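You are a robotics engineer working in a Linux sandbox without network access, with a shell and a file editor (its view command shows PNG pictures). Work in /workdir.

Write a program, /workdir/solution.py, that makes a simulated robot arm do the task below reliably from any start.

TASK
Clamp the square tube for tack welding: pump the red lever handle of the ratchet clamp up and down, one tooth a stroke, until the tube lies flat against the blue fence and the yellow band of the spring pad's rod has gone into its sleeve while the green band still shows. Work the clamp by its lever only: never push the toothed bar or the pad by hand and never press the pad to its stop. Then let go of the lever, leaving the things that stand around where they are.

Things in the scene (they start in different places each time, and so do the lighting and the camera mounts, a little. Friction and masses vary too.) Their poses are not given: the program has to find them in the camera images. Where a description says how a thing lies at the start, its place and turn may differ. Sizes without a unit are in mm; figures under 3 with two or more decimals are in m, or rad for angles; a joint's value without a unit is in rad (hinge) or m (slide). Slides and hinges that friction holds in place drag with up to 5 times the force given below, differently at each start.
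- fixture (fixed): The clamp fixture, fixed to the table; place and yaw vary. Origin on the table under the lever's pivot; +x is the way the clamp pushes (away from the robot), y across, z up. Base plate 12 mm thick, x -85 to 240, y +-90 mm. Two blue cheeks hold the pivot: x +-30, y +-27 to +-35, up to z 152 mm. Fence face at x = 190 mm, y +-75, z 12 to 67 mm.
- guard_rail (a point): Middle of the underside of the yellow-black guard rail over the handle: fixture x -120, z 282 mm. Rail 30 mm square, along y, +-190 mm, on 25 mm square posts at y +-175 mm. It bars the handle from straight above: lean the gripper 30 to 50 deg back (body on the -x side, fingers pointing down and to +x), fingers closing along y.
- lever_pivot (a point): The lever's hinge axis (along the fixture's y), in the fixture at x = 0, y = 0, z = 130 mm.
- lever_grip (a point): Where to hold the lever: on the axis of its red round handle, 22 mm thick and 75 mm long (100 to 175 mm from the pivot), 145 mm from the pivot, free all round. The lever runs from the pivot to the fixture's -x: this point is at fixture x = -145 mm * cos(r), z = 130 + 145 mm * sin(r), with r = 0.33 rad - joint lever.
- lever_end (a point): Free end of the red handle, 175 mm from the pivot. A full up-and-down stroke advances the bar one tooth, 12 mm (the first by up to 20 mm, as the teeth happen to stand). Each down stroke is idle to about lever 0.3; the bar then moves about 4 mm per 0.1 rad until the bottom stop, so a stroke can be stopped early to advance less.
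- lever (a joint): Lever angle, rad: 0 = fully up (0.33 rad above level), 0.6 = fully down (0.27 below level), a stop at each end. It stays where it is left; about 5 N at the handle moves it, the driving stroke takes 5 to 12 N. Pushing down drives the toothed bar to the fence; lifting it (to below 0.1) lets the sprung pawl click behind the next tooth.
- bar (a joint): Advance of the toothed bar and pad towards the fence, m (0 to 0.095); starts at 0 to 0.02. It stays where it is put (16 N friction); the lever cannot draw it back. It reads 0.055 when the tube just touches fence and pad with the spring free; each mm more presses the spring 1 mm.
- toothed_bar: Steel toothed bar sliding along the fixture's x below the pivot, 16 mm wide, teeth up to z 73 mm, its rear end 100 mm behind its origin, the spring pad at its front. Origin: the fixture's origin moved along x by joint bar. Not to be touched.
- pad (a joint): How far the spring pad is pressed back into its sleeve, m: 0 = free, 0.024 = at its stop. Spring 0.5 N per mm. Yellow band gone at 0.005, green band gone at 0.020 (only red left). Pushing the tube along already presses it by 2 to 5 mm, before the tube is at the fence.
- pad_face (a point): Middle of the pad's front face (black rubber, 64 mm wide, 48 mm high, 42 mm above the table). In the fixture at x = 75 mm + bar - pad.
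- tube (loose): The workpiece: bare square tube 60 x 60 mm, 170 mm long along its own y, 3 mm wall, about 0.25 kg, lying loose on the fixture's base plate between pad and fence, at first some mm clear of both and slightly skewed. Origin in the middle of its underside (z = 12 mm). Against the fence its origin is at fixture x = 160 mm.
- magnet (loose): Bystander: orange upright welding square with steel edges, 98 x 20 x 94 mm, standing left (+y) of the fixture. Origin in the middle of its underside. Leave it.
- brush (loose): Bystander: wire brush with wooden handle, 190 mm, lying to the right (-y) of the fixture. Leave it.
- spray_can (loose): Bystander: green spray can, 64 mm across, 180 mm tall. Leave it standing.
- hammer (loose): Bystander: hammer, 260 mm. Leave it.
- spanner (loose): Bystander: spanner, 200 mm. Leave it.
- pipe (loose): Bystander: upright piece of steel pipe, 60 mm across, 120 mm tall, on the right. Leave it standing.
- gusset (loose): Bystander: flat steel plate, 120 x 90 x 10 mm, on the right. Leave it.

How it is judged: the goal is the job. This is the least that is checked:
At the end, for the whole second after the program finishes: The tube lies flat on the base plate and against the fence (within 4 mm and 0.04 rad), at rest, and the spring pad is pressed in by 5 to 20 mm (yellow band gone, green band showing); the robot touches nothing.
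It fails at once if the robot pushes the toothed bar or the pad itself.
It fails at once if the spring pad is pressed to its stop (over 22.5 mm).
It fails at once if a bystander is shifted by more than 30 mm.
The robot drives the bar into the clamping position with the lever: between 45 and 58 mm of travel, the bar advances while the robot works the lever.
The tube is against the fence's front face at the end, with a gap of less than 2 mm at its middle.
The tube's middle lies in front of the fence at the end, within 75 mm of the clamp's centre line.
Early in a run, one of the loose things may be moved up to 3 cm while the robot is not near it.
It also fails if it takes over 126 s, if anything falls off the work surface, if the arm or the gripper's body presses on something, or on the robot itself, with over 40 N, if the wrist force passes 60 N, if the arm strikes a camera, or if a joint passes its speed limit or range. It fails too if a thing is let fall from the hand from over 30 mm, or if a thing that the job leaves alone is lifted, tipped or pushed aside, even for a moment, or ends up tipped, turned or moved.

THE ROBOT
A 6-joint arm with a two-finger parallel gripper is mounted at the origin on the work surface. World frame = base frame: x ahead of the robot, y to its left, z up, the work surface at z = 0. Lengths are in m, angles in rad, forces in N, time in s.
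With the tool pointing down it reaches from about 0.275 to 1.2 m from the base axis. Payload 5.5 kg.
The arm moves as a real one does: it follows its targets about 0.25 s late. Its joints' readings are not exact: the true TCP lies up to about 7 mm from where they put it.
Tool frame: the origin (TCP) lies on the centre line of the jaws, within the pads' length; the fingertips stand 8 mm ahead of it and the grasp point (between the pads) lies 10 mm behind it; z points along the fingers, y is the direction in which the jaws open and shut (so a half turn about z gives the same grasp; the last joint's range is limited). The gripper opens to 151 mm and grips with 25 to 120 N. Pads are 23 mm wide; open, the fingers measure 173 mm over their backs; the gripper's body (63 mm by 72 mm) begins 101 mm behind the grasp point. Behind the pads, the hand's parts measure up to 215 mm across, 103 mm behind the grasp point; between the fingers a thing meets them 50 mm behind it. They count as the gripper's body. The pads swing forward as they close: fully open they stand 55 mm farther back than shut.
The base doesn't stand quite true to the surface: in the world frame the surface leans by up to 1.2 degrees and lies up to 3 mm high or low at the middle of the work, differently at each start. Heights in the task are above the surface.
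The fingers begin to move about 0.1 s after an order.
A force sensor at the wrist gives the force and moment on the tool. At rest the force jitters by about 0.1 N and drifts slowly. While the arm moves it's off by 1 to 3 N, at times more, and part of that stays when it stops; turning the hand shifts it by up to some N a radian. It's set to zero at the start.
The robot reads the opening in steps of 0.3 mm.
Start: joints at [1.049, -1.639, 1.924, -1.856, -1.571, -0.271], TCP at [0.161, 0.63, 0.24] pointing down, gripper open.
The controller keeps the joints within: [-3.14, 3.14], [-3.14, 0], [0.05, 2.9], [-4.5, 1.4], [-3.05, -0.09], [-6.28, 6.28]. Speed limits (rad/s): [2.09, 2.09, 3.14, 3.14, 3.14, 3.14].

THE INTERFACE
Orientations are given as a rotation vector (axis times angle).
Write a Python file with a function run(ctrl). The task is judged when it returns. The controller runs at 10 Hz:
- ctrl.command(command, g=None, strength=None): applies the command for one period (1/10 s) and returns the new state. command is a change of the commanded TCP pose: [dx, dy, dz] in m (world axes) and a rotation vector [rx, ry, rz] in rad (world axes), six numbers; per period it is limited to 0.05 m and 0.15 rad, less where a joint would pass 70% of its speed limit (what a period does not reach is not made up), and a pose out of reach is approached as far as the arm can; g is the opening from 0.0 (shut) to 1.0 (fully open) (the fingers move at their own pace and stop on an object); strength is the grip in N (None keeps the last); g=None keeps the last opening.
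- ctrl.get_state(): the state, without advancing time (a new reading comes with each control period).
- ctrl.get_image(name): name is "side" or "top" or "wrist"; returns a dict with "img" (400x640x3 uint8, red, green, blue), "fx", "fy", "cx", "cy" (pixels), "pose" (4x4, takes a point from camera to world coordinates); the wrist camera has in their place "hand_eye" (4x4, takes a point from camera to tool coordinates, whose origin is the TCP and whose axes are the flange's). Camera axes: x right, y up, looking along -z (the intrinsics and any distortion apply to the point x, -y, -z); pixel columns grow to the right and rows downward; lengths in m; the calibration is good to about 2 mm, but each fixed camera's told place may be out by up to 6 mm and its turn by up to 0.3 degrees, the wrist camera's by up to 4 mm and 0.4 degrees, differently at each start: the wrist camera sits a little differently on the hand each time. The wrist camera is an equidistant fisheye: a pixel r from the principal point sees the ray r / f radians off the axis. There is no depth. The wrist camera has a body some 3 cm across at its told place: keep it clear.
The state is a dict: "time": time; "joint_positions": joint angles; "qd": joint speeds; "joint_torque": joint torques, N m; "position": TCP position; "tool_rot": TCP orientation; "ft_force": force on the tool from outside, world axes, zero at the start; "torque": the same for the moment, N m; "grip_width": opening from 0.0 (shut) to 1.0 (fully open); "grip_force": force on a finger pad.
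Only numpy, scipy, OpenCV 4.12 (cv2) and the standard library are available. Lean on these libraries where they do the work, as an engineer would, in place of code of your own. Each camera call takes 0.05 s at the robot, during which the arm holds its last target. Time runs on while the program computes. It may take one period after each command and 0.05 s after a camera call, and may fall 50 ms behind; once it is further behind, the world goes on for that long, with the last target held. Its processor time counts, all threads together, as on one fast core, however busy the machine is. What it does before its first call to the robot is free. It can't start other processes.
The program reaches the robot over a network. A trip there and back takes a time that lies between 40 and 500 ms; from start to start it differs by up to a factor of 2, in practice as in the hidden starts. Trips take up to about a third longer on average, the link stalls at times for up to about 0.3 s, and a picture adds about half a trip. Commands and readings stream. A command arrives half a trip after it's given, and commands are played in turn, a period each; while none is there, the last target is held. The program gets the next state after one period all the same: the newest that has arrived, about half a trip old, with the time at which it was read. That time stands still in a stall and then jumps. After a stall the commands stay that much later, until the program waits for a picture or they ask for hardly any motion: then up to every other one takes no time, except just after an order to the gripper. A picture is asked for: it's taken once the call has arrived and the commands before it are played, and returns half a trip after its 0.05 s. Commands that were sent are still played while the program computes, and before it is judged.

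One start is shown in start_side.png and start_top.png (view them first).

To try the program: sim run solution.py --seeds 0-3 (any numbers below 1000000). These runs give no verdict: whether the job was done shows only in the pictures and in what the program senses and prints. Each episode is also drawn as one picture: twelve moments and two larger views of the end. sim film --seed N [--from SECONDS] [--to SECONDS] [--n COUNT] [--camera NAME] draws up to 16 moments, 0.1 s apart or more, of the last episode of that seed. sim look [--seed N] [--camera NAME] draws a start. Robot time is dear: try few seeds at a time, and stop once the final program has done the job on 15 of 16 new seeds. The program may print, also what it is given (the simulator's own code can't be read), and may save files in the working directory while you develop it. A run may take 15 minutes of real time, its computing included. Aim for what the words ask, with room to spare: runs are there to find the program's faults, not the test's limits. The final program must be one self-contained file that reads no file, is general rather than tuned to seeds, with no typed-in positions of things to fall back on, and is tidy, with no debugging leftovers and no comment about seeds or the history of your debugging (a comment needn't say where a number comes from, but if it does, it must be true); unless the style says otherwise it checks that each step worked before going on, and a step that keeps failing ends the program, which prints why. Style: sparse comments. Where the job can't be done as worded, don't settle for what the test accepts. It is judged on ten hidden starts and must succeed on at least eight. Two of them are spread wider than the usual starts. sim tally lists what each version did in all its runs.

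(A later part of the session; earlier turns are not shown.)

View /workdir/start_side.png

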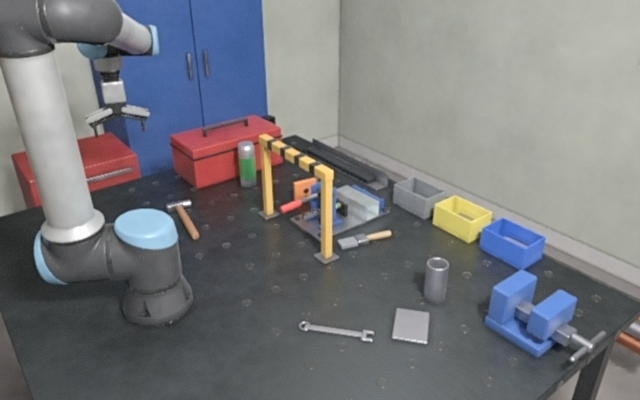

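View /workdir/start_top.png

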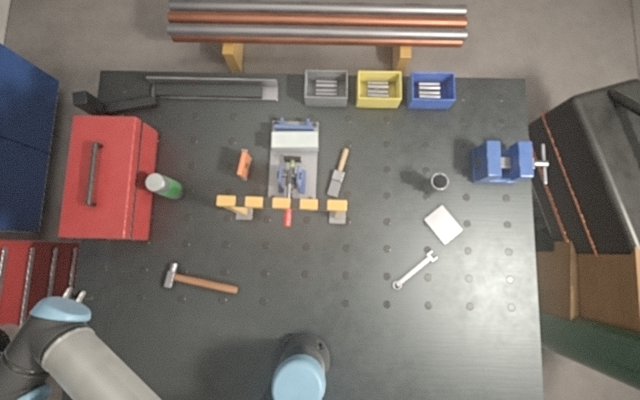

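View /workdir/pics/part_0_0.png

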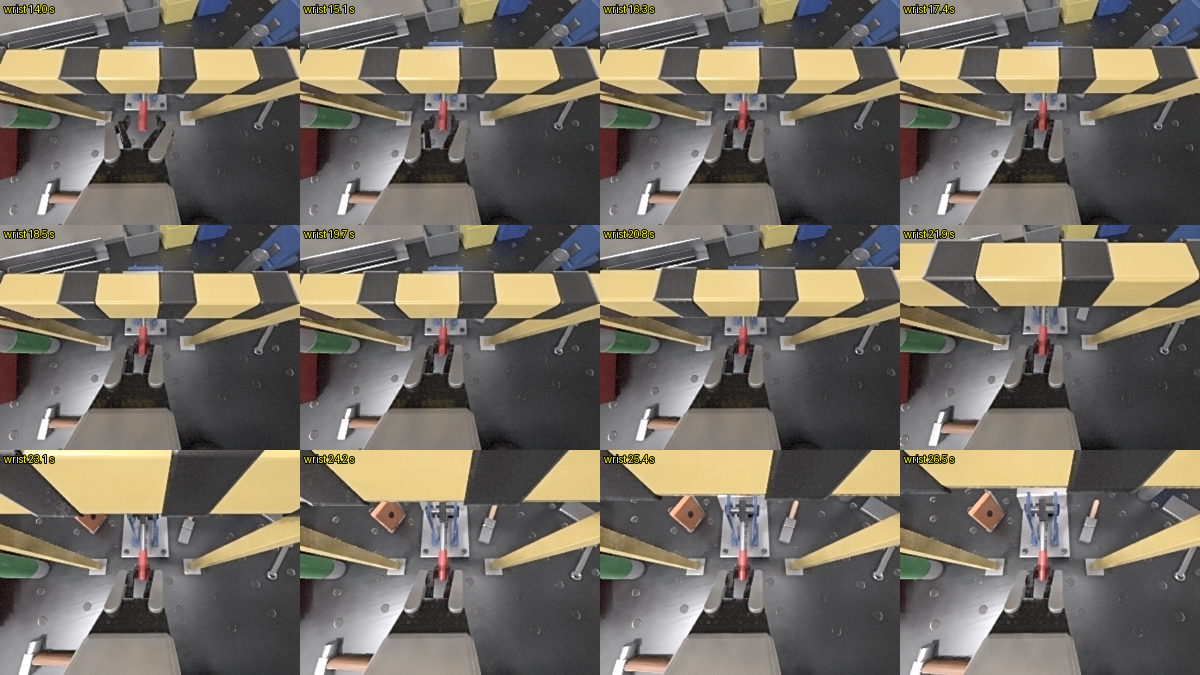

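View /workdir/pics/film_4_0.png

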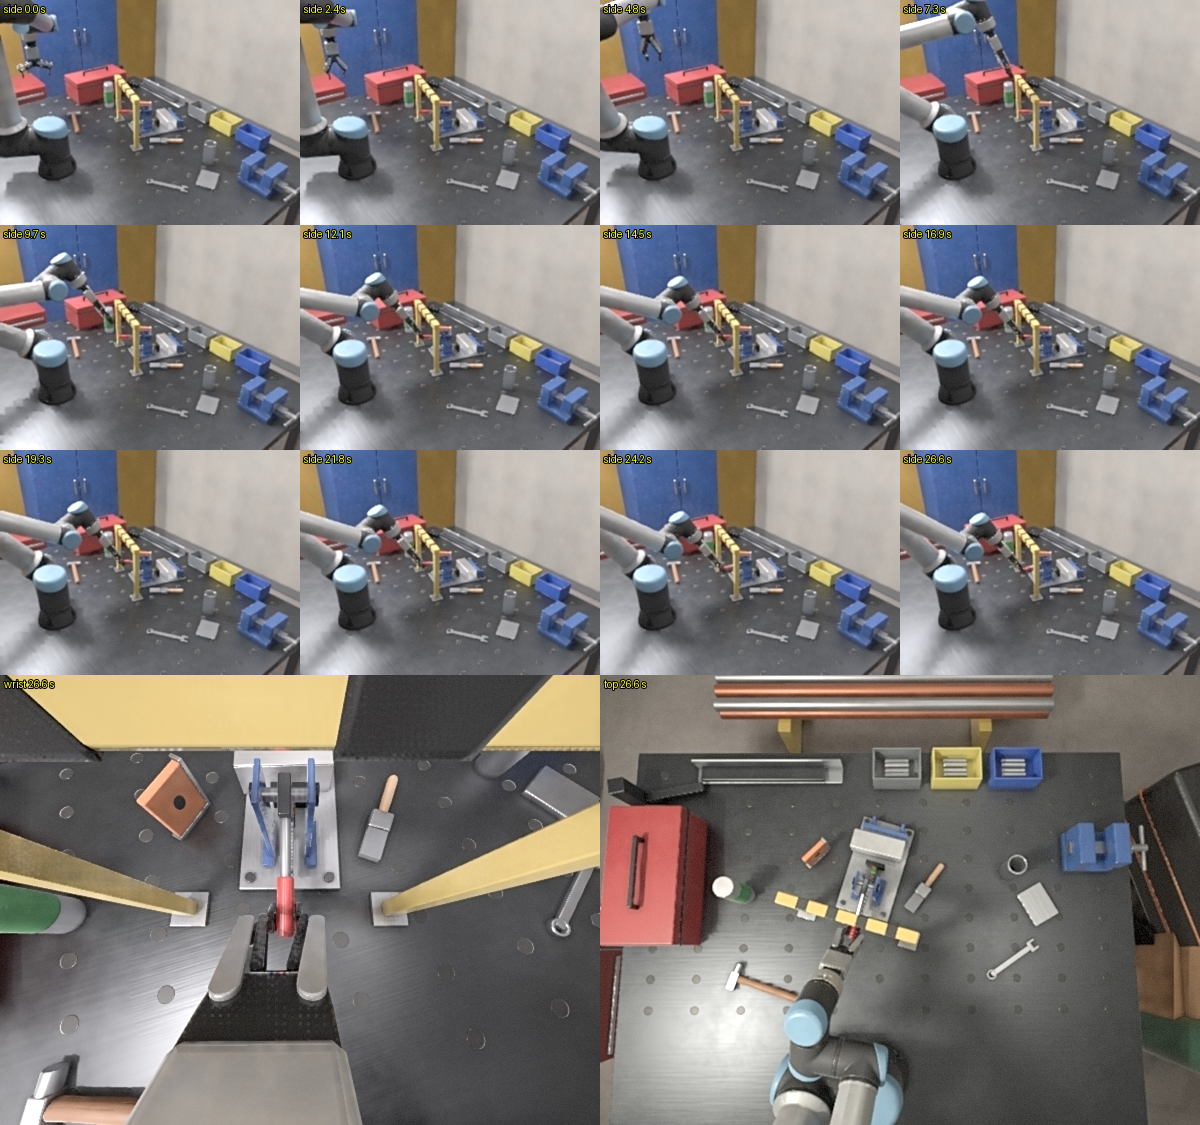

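```bash
cd /workdir; cat > solution.py <<'E'
"""Pump the ratchet clamp until the tube is held against the fence.

The top camera finds the fixture; the wrist camera refines its pose and reads the
lever, the bar and the spring pad. The lever's stops are too hard to feel for over
the link, so every stroke ends short of them and is checked by eye.
"""
import itertools

import cv2
import numpy as np
from scipy.ndimage import map_coordinates
from scipy.optimize import least_squares
from scipy.spatial.transform import Rotation as Rot

# The fixture in its own frame.
PIVOT = np.array([0.0, 0.0, 0.130])
LEVEL = 0.33
GRIP_RADIUS = 0.145
HANDLE_RADIUS = 0.011
HANDLE_ENDS = (-0.175, -0.100)
BOXES = [  # colour, low corner, high corner
    ("yellow", (-0.135, -0.19, 0.282), (-0.105, 0.19, 0.312)),
    ("yellow", (-0.1325, 0.1625, 0.006), (-0.1075, 0.1875, 0.282)),
    ("yellow", (-0.1325, -0.1875, 0.006), (-0.1075, -0.1625, 0.282)),
    ("grey", (-0.085, -0.09, 0.0115), (0.24, 0.09, 0.012)),
    ("blue", (0.19, -0.075, 0.012), (0.206, 0.075, 0.067)),
    ("blue", (-0.03, 0.027, 0.012), (0.03, 0.035, 0.152)),
    ("blue", (-0.03, -0.035, 0.012), (0.03, -0.027, 0.152)),
]
TUBE_ZONE = ((0.095, -0.125, 0.013), (0.188, 0.125, 0.072))

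TOOTH = 0.012
ADVANCE_PER_RAD = 0.04
LEVER_UP, LEVER_DOWN = 0.05, 0.55

# TCP places in the fixture's frame, each with the hand's backward lean in degrees.
LEAN = 33
OVER_PAD = ((0.02, 0.0, 0.375), 5)
OVER_RAIL = ((-0.205, 0.0, 0.375), 22)
BEFORE_HANDLE = ((-0.205, 0.0, 0.26), LEAN)

JAW_SPAN = 0.151
JAW_OPEN = 0.45
GRIP_FORCE = 45
FORCE_LIMIT = 52


class Failure(Exception):
    pass


def pose(rotation, position):
    T = np.eye(4)
    T[:3, :3], T[:3, 3] = rotation.as_matrix(), position
    return T


def apply(T, points):
    return np.asarray(points) @ T[:3, :3].T + T[:3, 3]


def lever_pose(lever):
    return pose(Rot.from_euler("y", LEVEL - lever), PIVOT)


def project(cam, to_cam, points):
    c = apply(to_cam, points) * [1, -1, -1]
    rho = np.hypot(c[..., 0], c[..., 1]) + 1e-12
    scale = np.arctan2(rho, c[..., 2]) / rho if "hand_eye" in cam else 1 / c[..., 2]
    return c[..., :2] * scale[..., None] * [cam["fx"], cam["fy"]] + [cam["cx"], cam["cy"]]


def sample(image, pixels):
    return map_coordinates(image, [pixels[..., 1], pixels[..., 0]], order=1, mode="nearest")


def channels(cam):
    r, g, b = cv2.split(cv2.GaussianBlur(cam["img"].astype(np.float32), (0, 0), 0.7))
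    return {"yellow": (r + g) / 2 - b, "blue": b - r, "red": r - g, "grey": (r + g + b) / 3,
            "band": g - b}


def find_fixture(cam):
    """Rough pose from the top view: match rail, fence and handle, each at its own height."""
    r, g, b = cv2.split(cam["img"].astype(np.float32))
    light = r + g + b + 60
    parts = [  # evidence, weight, height, centre x, half sizes
        (12 * (np.minimum(r, g) - b - 0.7 * abs(r - g)), 2.0, 0.312, -0.120, (0.015, 0.190)),
        (8 * (b - r), 1.0, 0.067, 0.198, (0.008, 0.075)),
        (6 * (r - np.maximum(g, b) - abs(g - b)), 0.5, 0.160, -0.155, (0.015, 0.011)),
    ]
    cell = 0.004
    X, Y = np.meshgrid(np.arange(0.2, 1.15, cell), np.arange(-0.55, 0.55, cell), indexing="ij")
    to_cam = np.linalg.inv(cam["pose"])
    plans = [sample(np.clip(part[0] / light, 0, 1),
                    project(cam, to_cam, np.dstack([X, Y, np.full_like(X, part[2])])))
             for part in parts]
    dx, dy = np.mgrid[-60:61, -60:61] * cell
    matches = []
    for yaw in np.arange(-0.9, 0.9, 0.025):
        along = dx * np.cos(yaw) + dy * np.sin(yaw)
        across = dy * np.cos(yaw) - dx * np.sin(yaw)
        score = 0
        for plan, (_, weight, _, centre, half) in zip(plans, parts):
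            kernel = (np.clip((half[0] - abs(along - centre)) / cell + 0.5, 0, 1)
                      * np.clip((half[1] - abs(across)) / cell + 0.5, 0, 1))
            score += weight * cv2.filter2D(plan, -1, kernel / kernel.sum(),
                                           borderType=cv2.BORDER_CONSTANT)
        k = score.argmax()
        matches.append((score.flat[k], X.flat[k], Y.flat[k], yaw))
    score, x, y, yaw = max(matches)
    return pose(Rot.from_euler("z", yaw), [x, y, 0]) if score > 1.6 else None


def box_outline(eye):
    """Silhouette samples of the fixed parts: (colour, point, tangent, outward direction)."""
    axes = np.eye(3)
    for colour, low, high in BOXES:
        box = np.array([low, high])
        facing = np.array([eye < box[0], eye > box[1]])
        is_post = colour == "yellow" and low[2] < 0.1
        for k, a, b in itertools.product(range(3), (0, 1), (0, 1)):
            i, j = (k + 1) % 3, (k + 2) % 3
            count = int((high[k] - low[k]) / 0.0079)
            on_top = (i == 2 and a) or (j == 2 and b)
            if facing[a, i] == facing[b, j] or (is_post and k != 2) or (colour == "blue" and not on_top):
                continue
            outward = axes[j] * (2 * b - 1) if facing[a, i] else axes[i] * (2 * a - 1)
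            for t in np.linspace(low[k], high[k], 2 * count + 1)[1::2]:
                yield colour, t * axes[k] + box[a, i] * axes[i] + box[b, j] * axes[j], axes[k], outward


def handle_outline(eye):
    """The same for the handle, in the lever's frame."""
    def radial(angle):
        return np.array([0, np.cos(angle), np.sin(angle)])

    axis = np.array([1.0, 0, 0])
    near = np.arctan2(eye[2], eye[1])
    graze = np.arccos(HANDLE_RADIUS / np.hypot(eye[1], eye[2]))
    for angle, x in itertools.product((near - graze, near + graze), np.linspace(-0.17, -0.105, 12)):
        yield "red", x * axis + HANDLE_RADIUS * radial(angle), axis, radial(angle)
    for x, side in zip(HANDLE_ENDS, (-1, 1)):
        face_seen = (eye[0] - x) * side > 0
        for angle in near + np.pi * face_seen + np.linspace(-0.7, 0.7, 9):
            yield ("red", x * axis + HANDLE_RADIUS * radial(angle), radial(angle + np.pi / 2),
                   radial(angle) if face_seen else side * axis)


def visible(points, pixels, eye, colour):
    u, v = pixels.T
    behind_hand = (v > 205) & (abs(u - 290) < 135) & ((colour != "red") | (v > 290))
    seen = (u > 4) & (u < 636) & (v > 4) & (v < 396) & ~behind_hand
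    ray = eye - points + 1e-9
    for low, high in [box[1:] for box in BOXES] + [TUBE_ZONE]:
        a, b = (np.add(low, 1e-4) - points) / ray, (np.subtract(high, 1e-4) - points) / ray
        enter, leave = np.minimum(a, b).max(1), np.maximum(a, b).min(1)
        seen &= ~((enter < leave) & (leave > 0) & (enter < 1))
    return seen


def falling_edges(profiles, places):
    """Place and height of the steepest fall in each row."""
    fall = profiles[:, :-6] - profiles[:, 6:]
    peak, height = fall.argmax(1), fall.max(1)
    index = np.arange(fall.shape[1])
    weight = np.clip(fall - 0.6 * height[:, None], 0, None) * (abs(index - peak[:, None]) < 8)
    inside = (peak > 0) & (peak < index[-1])
    return weight @ places[3:-3] / (weight.sum(1) + 1e-9), height * inside


def fit_fixture(cam, fixture, lever, reaches):
    """Pull the model's outline onto a wrist picture's edges, searching `reaches` pixels in turn.

    Returns the fixture's pose, the lever angle, and whether the fixed parts and the handle matched.
    """
    maps = channels(cam)
    to_cam = np.linalg.inv(cam["pose"]) @ fixture
    for reach in reaches:
        eye = np.linalg.inv(to_cam)[:3, 3]
        outline = [*box_outline(eye), *handle_outline(apply(np.linalg.inv(lever_pose(lever)), eye))]
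        colour, points, tangents, outwards = map(np.array, zip(*outline))
        handle = colour == "red"

        def placed(p, angle=lever):
            return np.where(handle[:, None], apply(lever_pose(angle), p), p)

        pixels = project(cam, to_cam, placed(points))
        along, out = (project(cam, to_cam, placed(points + 1e-3 * d)) - pixels for d in (tangents, outwards))
        normals = along[:, ::-1] * [1, -1] / np.linalg.norm(along, axis=1, keepdims=True)
        normals *= np.sign((normals * out).sum(1, keepdims=True))
        steps = np.arange(-reach - 1, reach + 1.01, 0.25)
        rays = pixels[:, None] + steps[:, None] * normals[:, None]
        profiles = np.zeros(rays.shape[:2])
        for name in set(colour):
            profiles[colour == name] = sample(maps[name], rays[colour == name])
        shift, contrast = falling_edges(profiles, steps)
        used = visible(placed(points), pixels, eye, colour) & (contrast > 12)

        # Unknowns: turn, shift, lever, and how far red and yellow bleed past their edges.
        def residuals(x):
            moved = project(cam, to_cam @ pose(Rot.from_rotvec(x[:3]), x[3:6]), placed(points, lever + x[6]))
            miss = ((moved - pixels) * normals).sum(1) - shift + x[7] * handle + x[8] * (colour == "yellow")
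            return np.r_[miss[used], x * [30, 30, 30, 50, 50, 50, 2, 1, 1]]

        fit = least_squares(residuals, np.zeros(9), loss="cauchy", f_scale=reach / 5, max_nfev=15,
                            x_scale=[1, 1, 1, 0.2, 0.2, 0.2, 3, 100, 100])
        to_cam = to_cam @ pose(Rot.from_rotvec(fit.x[:3]), fit.x[3:6])
        lever += fit.x[6]
    close = abs(fit.fun[:-9]) < 1
    on_ends = handle & (abs(tangents[:, 0]) < 0.5)
    fixed_ok = close[~handle[used]].sum() > 60 and close.mean() > 0.7
    handle_ok = fixed_ok and close[on_ends[used]].sum() >= 8
    return cam["pose"] @ to_cam, lever, fixed_ok, handle_ok


class Arm:
    def __init__(self, ctrl):
        self.ctrl = ctrl
        self.state = ctrl.get_state()
        self.position = np.array(self.state["position"])
        self.rotation = Rot.from_rotvec(self.state["tool_rot"])

    def step(self, position, rotation, **grip):
        change = np.r_[position - self.position, (rotation * self.rotation.inv()).as_rotvec()]
        self.state = self.ctrl.command(change, **grip)
        self.position, self.rotation = position, rotation

    def hold(self, periods, **grip):
        for _ in range(periods):
            self.step(self.position, self.rotation, **grip)

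    def move(self, position, rotation, speed=0.25, **grip):
        start, turned = self.position, self.rotation
        turn = (rotation * turned.inv()).as_rotvec()
        for s in ease(max(np.linalg.norm(position - start) / speed, np.linalg.norm(turn) / 0.6)):
            self.step(start + s * (position - start), Rot.from_rotvec(s * turn) * turned, **grip)

    def look(self):
        self.hold(5)
        cam = self.ctrl.get_image("wrist")
        self.hold(1)
        tool = pose(Rot.from_rotvec(self.state["tool_rot"]), self.state["position"])
        return {**cam, "pose": tool @ cam["hand_eye"]}


def ease(seconds):
    periods = int(seconds * 10) + 4
    return (1 - np.cos(np.pi * np.arange(1, periods + 1) / periods)) / 2
E
cat > probe.py <<'E'
import pickle,os
def run(ctrl):
    a=Arm(ctrl);top=ctrl.get_image('top');F=find_fixture(top);out=[];name='/workdir/d_%d.pkl'%(F[0,3]*1e3+1e6*round(F[1,3]*1e3+100));print(name,F[:2,3],F[1,0])
    def hand(l):return Rot.from_matrix(F[:3,:3])*Rot.from_euler('y',-l,degrees=True)*Rot.from_euler('x',np.pi)
    def go(w,**k):a.move(apply(F,w[0]),hand(w[1]),**k)
    def look(tag,lv,re):
        c=a.look();r=fit_fixture(c,F,lv,re);out.append((tag,c,F,lv,r));pickle.dump(out,open(name,'wb'))
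        print(tag,round(a.state['time'],1),'cmd %.3f seen %.3f'%(lv,r[1]),r[2:],(apply(np.linalg.inv(F)@r[0],PIVOT)-PIVOT).round(4)*1e3,a.state['joint_positions'].round(2));return r
    a.move(a.position+[0,0,.15],a.rotation,g=JAW_OPEN)
    go(OVER_PAD);F=look('pad',.2,(14,8,4,2.5,2.5))[0]
    go(OVER_RAIL);go(BEFORE_HANDLE);F,lv,_,_=look('pre',.2,(14,8,4,2.5,2.5))
    R=hand(LEAN);tz=R.apply([0,0,1]);off=np.zeros(2)
    def arc(l):return apply(F@lever_pose(l),[-GRIP_RADIUS+off[0],off[1],0])+.01*tz
    a.move(arc(lv),R,speed=.1,g=.036/JAW_SPAN);a.hold(6);f0=a.state['ft_force'].copy();fs=[]
    def tick(l,**k):
        f=(a.state['ft_force']-f0)@(F@lever_pose(l))[:3,:3];off[:]+=3e-6*f[:2];a.step(arc(l),R,**k);fs.append(f);return f
    y0=None
    for w in np.arange(.034,.018,-.0005):
        f=tick(lv,g=w/JAW_SPAN,strength=GRIP_FORCE);wm=a.state['grip_width']*JAW_SPAN
        if y0 is None and abs(f[1])>3 and wm>.0225:
            y0=np.sign(f[1])*(wm/2-.0105);off[1]=y0;print('touch',wm,f)
    for _ in range(8):tick(lv,g=0)
    def rep():
        for k in range(3):print('   ',' '.join('%3.0f'%f[k] for f in fs[::2]))
        print('    off',off*1e3,a.state['grip_width']*151,a.state['grip_force']);fs.clear()
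    rep();look('grip',lv,(4,2.5,2.5))
    for k in range(4):
        for t in(.05,.55):
            l0=lv
            for s in ease(abs(t-l0)/.22):lv=l0+s*(t-l0);tick(lv)
            for _ in range(3):tick(lv)
            rep();look('end',lv,(4,2.5,2.5))
    a.hold(8,g=JAW_OPEN);look('rel',lv,(4,2.5,2.5));a.move(a.position-.07*tz,R,speed=.1);go(BEFORE_HANDLE);look('pre',lv,(4,2.5,2.5));go(OVER_RAIL);go(OVER_PAD);look('pad',lv,(8,4,2.5,2.5))
E
cat solution.py probe.py > t.py; sim run t.py --seeds 1-3
```

```text
seed 1: ran (57.89 s, 0.63 s of it while the program computed)
  peaks (forces smoothed over 0.04 s; joint_speed as a share of its limit): {'wrist_N': 32.77, 'joint_speed': 0.36}
  printed:
    /workdir/d_162000636.pkl [0.636 0.062] 0.2715469369561139
    pad 6.3 cmd 0.200 seen 0.505 (np.True_, np.True_) [ 1.5 -7.3  0.4] [-0.19 -1.72  1.77 -1.7  -1.53 -0.46]
    pre 9.3 cmd 0.200 seen 0.501 (np.True_, np.True_) [-0.4 -0.1 -0.1] [-1.01 -2.56  2.47 -1.66 -1.03 -1.23]
    touch 0.028775112732095494 [-1.06769332 -3.97550259 -0.67057945]
          0  -0  -0  -0  -0  -0  -1  -1  -1  -1  -0   0  -0  -0  -0  -5  -6  -6  -6  -5  -4
          0   0   0   0   0   0  -0  -4  -7 -11   0   1   1   1  -1   1   1   1   1   1   0
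          0   0   0   0   0   0   1  -1  -2  -3   0   0   0   0  -0   5   5   5   5   4   3
        off [-0.22607256 -3.95671646] 19.555901856763924 44.60443139076233
    grip 17.1 cmd 0.501 seen 0.480 (np.True_, np.True_) [ 0.9 -1.5 -0.1] [-0.73 -2.18  2.71 -2.44 -1.11 -0.92]
         -1  -1   1   7   9  11  10   6   2  -2  -8 -13 -16 -18
         -1  -1  -2  -3  -4  -5  -5  -5  -5  -4  -4  -3  -2  -1
         -0  -0  -3  -8  -9 -11 -11 -11 -12 -13 -14 -14 -15 -14
        off [-0.2621693  -4.21746527] 19.555901856763924 51.39515563938403
    end 20.9 cmd 0.050 seen 0.107 (np.True_, np.True_) [ 1.9 -0.7 -0.8] [-0.71 -2.26  2.61 -2.26 -1.12 -0.91]
        -12 -12 -13 -24 -27 -28 -23 -12 -10  -3   1   3   5   6   6
         -2  -2  -2   4   7   9   9   8  10   8   8   8   7   6   6
        -14 -13 -13  -2   4  10  13  12  16  15  14  13  12  12  12
        off [-1.12643638 -3.70935943] 19.555901856763924 48.22099769487977
    end 24.8 cmd 0.550 seen 0.505 (np.True_, np.True_) [ 0.8 -1.6 -0.5] [-0.73 -2.16  2.72 -2.46 -1.11 -0.92]
          5   5   6  15  19  22  25  23  20  14   9   1  -5 -10 -14
          5   5   4  -1  -2  -4  -5  -6  -6  -5  -6  -5  -5  -4  -4
         12  12  10  -2  -4  -7  -8  -9 -10 -11 -11 -12 -14 -14 -14
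        off [-0.29376054 -3.96098562] 19.555901856763924 52.35024378031085
    end 28.7 cmd 0.050 seen 0.106 (np.True_, np.True_) [ 1.8 -0.6 -0.7] [-0.71 -2.26  2.61 -2.26 -1.12 -0.9 ]
        -10 -10 -11 -23 -26 -28 -23 -19  -9  -2   1   5   6   6   6
         -4  -4  -3   2   5   7   8   9   8   7   7   6   6   5   5
        -14 -13 -12  -2   4  10  13  18  16  14  14  12  12  12  12
        off [-1.10339551 -3.57776218] 19.276531830238728 49.398723375052214
    end 32.7 cmd 0.550 seen 0.511 (np.True_, np.True_) [ 0.8 -1.6 -0.5] [-0.73 -2.16  2.72 -2.46 -1.11 -0.92]
          5   5   6  16  19  22  26  23  19  14   8   1  -5 -11 -15
          4   4   4  -1  -3  -4  -5  -7  -7  -7  -7  -7  -6  -5  -4
         13  13  11  -1  -4  -5  -8  -8  -9 -10 -11 -13 -13 -14 -13
        off [-0.29693592 -3.89589944] 19.276531830238728 52.44354280803236
    end 36.6 cmd 0.050 seen 0.108 (np.True_, np.True_) [ 1.7 -0.6 -0.6] [-0.71 -2.26  2.61 -2.26 -1.12 -0.9 ]
        -11 -11 -12 -21 -26 -27 -23 -17  -8  -2   2   6   6   7   7
         -4  -4  -4   0   5   7   8   9   8   7   6   6   6   6   5
        -14 -13 -12  -4   5  10  13  17  15  14  13  14  13  13  12
        off [-1.07561646 -3.53316627] 19.276531830238728 49.37229270581156
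    end 40.6 cmd 0.550 seen 0.514 (np.True_, np.True_) [ 0.8 -1.5 -0.4] [-0.73 -2.16  2.72 -2.46 -1.11 -0.92]
          6   6   8  17  20  23  25  23  18  14   8  -1  -7 -12 -16
          4   4   3  -2  -3  -5  -6  -7  -7  -7  -7  -7  -6  -5  -4
         13  13  10  -1  -3  -5  -8  -8  -8 -10 -11 -13 -14 -14 -14
        off [-0.2770567  -3.86517914] 19.276531830238728 52.51110385070206
    end 44.5 cmd 0.050 seen 0.111 (np.True_, np.True_) [ 1.8 -0.6 -0.7] [-0.71 -2.26  2.61 -2.26 -1.12 -0.9 ]
        -11 -11 -12 -23 -27 -28 -23 -18  -9  -2   3   6   7   8   8
         -5  -5  -5   1   5   6   7   7   9   7   7   6   6   6   5
        -14 -14 -13  -3   4  10  13  16  16  15  15  13  13  13  13
        off [-1.06535483 -3.52842283] 19.276531830238728 49.436735920608044
    end 48.4 cmd 0.550 seen 0.512 (np.True_, np.True_) [ 0.8 -1.6 -0.4] [-0.73 -2.16  2.72 -2.46 -1.11 -0.92]
    rel 50.3 cmd 0.550 seen 0.507 (np.True_, np.True_) [ 0.9 -1.5 -0.2] [-0.73 -2.16  2.72 -2.46 -1.11 -0.92]
    pre 53.2 cmd 0.550 seen 0.542 (np.True_, np.True_) [-0.5  0.3  1.5] [-0.99 -2.55  2.46 -1.67 -1.04 -1.21]
    pad 56.3 cmd 0.550 seen 0.547 (np.True_, np.True_) [ 0.1  0.4 -0.8] [-0.19 -1.7   1.75 -1.69 -1.54 -0.46]
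seed 2: ran (56.71 s, 0.63 s of it while the program computed)
  peaks (forces smoothed over 0.04 s; joint_speed as a share of its limit): {'wrist_N': 41.54, 'joint_speed': 0.37}
  printed:
    /workdir/d_78000632.pkl [ 0.632 -0.022] -0.2474039592545224
    pad 6.4 cmd 0.200 seen 0.108 (np.True_, np.True_) [-8.2 -3.2  3.7] [-0.31 -1.73  1.78 -1.71 -1.57 -0.06]
    pre 9.6 cmd 0.200 seen 0.259 (np.True_, np.True_) [ 0.8 -0.3 -1.3] [-0.53 -2.61  2.55 -2.08 -1.41 -0.23]
          0   0   0   0   0   0   0   0  -0   0   0   0   0  -1  -5  -8 -10 -11  -8  -5  -1
          0  -0  -0  -0  -0  -0  -0  -0  -0  -0  -0  -0  -0   2   6   6   6   6   6   5   5
          0  -0  -0  -0  -0  -0  -0  -0  -0  -0  -0  -0  -0   1   3   5   5   5   4   2  -0
        off [-0.28306787  0.21557996] 20.394011936339524 44.57858112291433
    grip 17.1 cmd 0.259 seen 0.254 (np.True_, np.True_) [0.7 0.1 0.2] [-0.44 -2.23  2.72 -2.63 -1.46 -0.15]
          4   4   7  14  21  21  16  13
          4   4   4   4   3   3   2   2
         -3  -3  -4  -8 -10 -11 -11 -13
        off [0.32409131 0.36610999] 20.114641909814328 47.574249655008316
    end 19.8 cmd 0.050 seen 0.049 (np.True_, np.True_) [0.8 0.  0.5] [-0.43 -2.26  2.67 -2.55 -1.46 -0.15]
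          5   5   3 -15 -25 -34 -36 -37 -25 -20 -14 -12 -10  -9  -8
          1   1   1   1   1   0   2   1   1   1   1   2   2   2   1
        -13 -13 -13  -2   4  11  16  22  19  18  16  15  14  13  13
        off [-1.05661708  0.47687256] 20.114641909814328 48.28096000361256
    end 23.8 cmd 0.550 seen 0.516 (np.True_, np.True_) [ 1.1  0.  -1.1] [-0.43 -2.12  2.78 -2.8  -1.46 -0.14]
         -8  -8  -5   5  10  16  23  25  25  26  26  24  19  18  14
          3   2   3   2   2   2   3   2   1   1   1  -0  -1  -1  -2
         13  13  10  -2  -5  -9 -11 -10 -10  -9 -10 -10 -11 -13 -14
        off [0.19803689 0.5678141 ] 20.114641909814328 49.176253750920296
    end 27.7 cmd 0.050 seen 0.056 (np.True_, np.True_) [1.  0.1 0.7] [-0.43 -2.26  2.67 -2.55 -1.46 -0.14]
          5   5   3 -12 -24 -31 -36 -31 -26 -19 -15 -13 -10  -9  -8
         -2  -2  -2  -2  -1  -1  -1  -1  -0   1   2   1   1   2   1
        -13 -13 -13  -4   4  11  16  19  19  18  17  15  14  13  13
        off [-1.12943843  0.54087675] 20.114641909814328 49.514199405675754
    end 31.6 cmd 0.550 seen 0.520 (np.True_, np.True_) [ 1.1  0.1 -1.1] [-0.43 -2.12  2.78 -2.8  -1.46 -0.14]
         -7  -7  -4   6  10  16  22  24  25  26  24  22  19  16  12
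          2   2   2   2   2   1   2   1   0   1   1  -0  -1  -1  -1
         13  12   8  -2  -6  -8 -10  -9 -10  -9 -10 -11 -11 -13 -13
        off [0.10864305 0.60191972] 20.114641909814328 49.688931573182344
    end 35.6 cmd 0.050 seen 0.064 (np.True_, np.True_) [1.2 0.1 0.6] [-0.43 -2.26  2.67 -2.55 -1.46 -0.14]
          4   4   2 -14 -26 -32 -35 -34 -25 -19 -14 -12  -9  -8  -7
         -2  -2  -2  -1  -1  -2  -1  -0   0   1   1   1   1   2   2
        -14 -14 -13  -3   4  11  15  20  19  18  16  17  15  13  13
        off [-1.22132843  0.57752219] 20.114641909814328 49.603735632263124
    end 39.5 cmd 0.550 seen 0.522 (np.True_, np.True_) [ 1.1  0.1 -1.2] [-0.43 -2.12  2.78 -2.8  -1.46 -0.14]
         -6  -6  -4   6  11  17  24  25  25  25  24  21  16  13   9
          2   2   2   2   2   1   1   1   0  -0  -0  -0  -1  -1  -2
         13  13   9  -1  -5  -8 -10 -10 -10  -9 -10 -10 -11 -13 -12
        off [-0.01582087  0.62725927] 19.835271883289124 50.5486960709095
    end 43.4 cmd 0.050 seen 0.065 (np.True_, np.True_) [1.  0.1 0.7] [-0.43 -2.26  2.67 -2.55 -1.46 -0.14]
          4   3   2 -17 -23 -29 -36 -31 -30 -23 -16 -12 -10  -7  -6
         -2  -2  -2  -2  -2  -1  -1  -1  -1  -1   1   1   2   1   2
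        -13 -13 -13  -1   2   7  15  16  22  19  17  16  14  14  13
        off [-1.37212952  0.57507907] 19.835271883289124 49.44968850701116
    end 47.4 cmd 0.550 seen 0.529 (np.True_, np.True_) [ 1.1  0.1 -1.1] [-0.43 -2.13  2.78 -2.8  -1.46 -0.14]
    rel 49.2 cmd 0.550 seen 0.519 (np.True_, np.True_) [ 1.1  0.1 -1. ] [-0.43 -2.12  2.78 -2.8  -1.46 -0.14]
    pre 52.1 cmd 0.550 seen 0.561 (np.True_, np.True_) [-0.4  0.2  1.3] [-0.52 -2.6   2.55 -2.09 -1.41 -0.22]
    pad 55.2 cmd 0.550 seen 0.394 (np.True_, np.True_) [-0.6  0.3  1.6] [-0.33 -1.75  1.8  -1.71 -1.55 -0.08]
seed 3: ran (55.03 s, 0.64 s of it while the program computed)
  peaks (forces smoothed over 0.04 s; joint_speed as a share of its limit): {'wrist_N': 33.89, 'joint_speed': 0.62}
  printed:
    /workdir/d_146000596.pkl [0.596 0.046] 0.099833416646829
    pad 6.1 cmd 0.200 seen -0.071 (np.True_, np.True_) [1.5 3.2 3.8] [-0.23 -1.79  1.83 -1.7  -1.54 -0.33]
    pre 9.3 cmd 0.200 seen 0.053 (np.True_, np.True_) [-0.8  0.6 -2.3] [-1.54 -2.95  2.4  -0.96 -0.99 -1.66]
    touch 0.02458456233421751 [-0.1499962  -4.49729728 -0.23513871]
          0   0   0   0   0   0   0   0   0  -0  -0  -0  -0  -0  -4 -14 -22 -26 -25 -18 -12
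          0  -0   0  -0  -0  -0  -0  -0  -0  -0  -1  -4  -8 -11  -7  -1   3   4   4   2   1
          0   0   0   0   0   0   0   0   0   0   0  -0  -1  -1   1   4   7   8   7   6   4
        off [-0.69953548 -1.88395428] 19.555901856763924 44.33528596186079
    grip 16.6 cmd 0.053 seen 0.010 (np.True_, np.False_) [ 1.1 -1.5  1.1] [-0.74 -2.52  2.68 -2.15 -1.15 -0.76]
          5   5   5   6
         -3  -3  -3  -2
          1   1   1  -0
        off [-0.59118371 -1.93882482] 19.555901856763924 45.200984698660136
    end 18.3 cmd 0.050 seen 0.021 (np.True_, np.False_) [ 0.9 -1.4  1.7] [-0.74 -2.51  2.68 -2.15 -1.15 -0.75]
          4   3   2  -9 -11 -12  -8  -5  -3  -2  -1  -4  -3  -1  -0
         -2  -2  -2   2   3   3   2   2   2   1   2   3   2   2   1
         -1  -1  -0   9  10  12  11  11  10   9   9  15  14  13  13
        off [-0.88073699 -1.82364578] 19.276531830238728 44.24340173402015
    end 22.2 cmd 0.550 seen 0.543 (np.True_, np.True_) [ 0.9 -1.9  1.5] [-0.74 -2.44  2.8  -2.34 -1.15 -0.76]
          1   1   3  13  17  22  24  23  19  16  10   5  -1  -3  -5
          1   1   0  -4  -4  -5  -7  -6  -6  -5  -6  -6  -5  -4  -4
         12  12   9  -1  -4  -7  -9  -8  -8  -9 -10 -11 -10 -12 -12
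        off [ 0.01673745 -2.18793473] 18.997161803713528 51.353670973330736
    end 26.1 cmd 0.050 seen 0.072 (np.True_, np.False_) [ 0.7 -1.3  2.6] [-0.73 -2.51  2.68 -2.15 -1.15 -0.75]
         -4  -4  -5 -16 -23 -28 -24 -18 -14  -7  -4  -1   0   1   2
         -4  -4  -3   0   4   6   6   6   6   6   5   5   4   3   3
        -12 -12 -11  -2   5  11  14  14  18  16  14  15  13  13  12
        off [-0.85165948 -1.92312005] 18.997161803713528 49.336476093158126
    end 30.1 cmd 0.550 seen 0.539 (np.True_, np.True_) [ 0.9 -1.9  1.4] [-0.74 -2.44  2.8  -2.34 -1.15 -0.76]
          2   2   4  15  19  24  27  25  21  17  11   5  -1  -3  -6
          3   3   2  -2  -3  -5  -5  -6  -6  -6  -6  -6  -5  -5  -4
         13  13  11  -1  -4  -6  -8  -8  -8 -10 -10 -11 -11 -12 -12
        off [ 0.1413572  -2.23113282] 18.997161803713528 51.621558498591185
    end 34.0 cmd 0.050 seen 0.071 (np.True_, np.False_) [ 0.8 -1.3  2.4] [-0.73 -2.51  2.68 -2.15 -1.15 -0.75]
         -4  -4  -5 -17 -24 -28 -24 -18 -13  -6  -3  -1   1   2   3
         -3  -3  -3   1   4   6   6   7   7   5   7   5   4   4   3
        -12 -12 -11  -1   6  12  14  17  18  16  16  14  14  13  13
        off [-0.71102777 -1.93033107] 18.997161803713528 49.55032185651362
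    end 37.9 cmd 0.550 seen 0.541 (np.True_, np.True_) [ 0.9 -1.9  1.4] [-0.74 -2.44  2.8  -2.34 -1.15 -0.76]
          3   3   6  16  19  24  27  24  20  16   9   4  -3  -5  -8
          3   3   1  -2  -3  -5  -5  -5  -5  -5  -6  -5  -4  -5  -4
         13  13   9  -1  -3  -6  -8  -8  -9  -9 -11 -11 -12 -12 -12
        off [ 0.23795248 -2.23120673] 18.997161803713528 51.61520764231682
    end 41.8 cmd 0.050 seen 0.068 (np.True_, np.False_) [ 0.8 -1.4  2.5] [-0.73 -2.51  2.68 -2.15 -1.15 -0.75]
         -5  -5  -6 -18 -25 -27 -24 -18 -13  -5  -3   0   2   4   3
         -3  -3  -3   1   5   6   6   7   6   6   5   4   5   4   3
        -12 -12 -11  -1   6  12  13  18  18  16  15  14  13  13  13
        off [-0.59953895 -1.93528007] 18.997161803713528 49.526040558703244
    end 45.7 cmd 0.550 seen 0.546 (np.True_, np.True_) [ 0.9 -1.8  1.4] [-0.74 -2.44  2.8  -2.34 -1.15 -0.76]
    rel 47.5 cmd 0.550 seen 0.540 (np.True_, np.True_) [ 1.  -1.7  1.6] [-0.74 -2.44  2.8  -2.34 -1.15 -0.76]
    pre 50.4 cmd 0.550 seen 0.546 (np.True_, np.True_) [-0.7  0.3  1.7] [-1.41 -2.92  2.43 -1.11 -0.99 -1.5 ]
    pad 53.5 cmd 0.550 seen 0.546 (np.True_, np.True_) [1.5 0.  1.7] [-0.22 -1.8   1.83 -1.68 -1.54 -0.33]
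seed 1 drawn, picture: /workdir/pics/film_7_1.png
seed 2 drawn, picture: /workdir/pics/film_7_2.png
seed 3 drawn, picture: /workdir/pics/film_7_3.png
3 run
```

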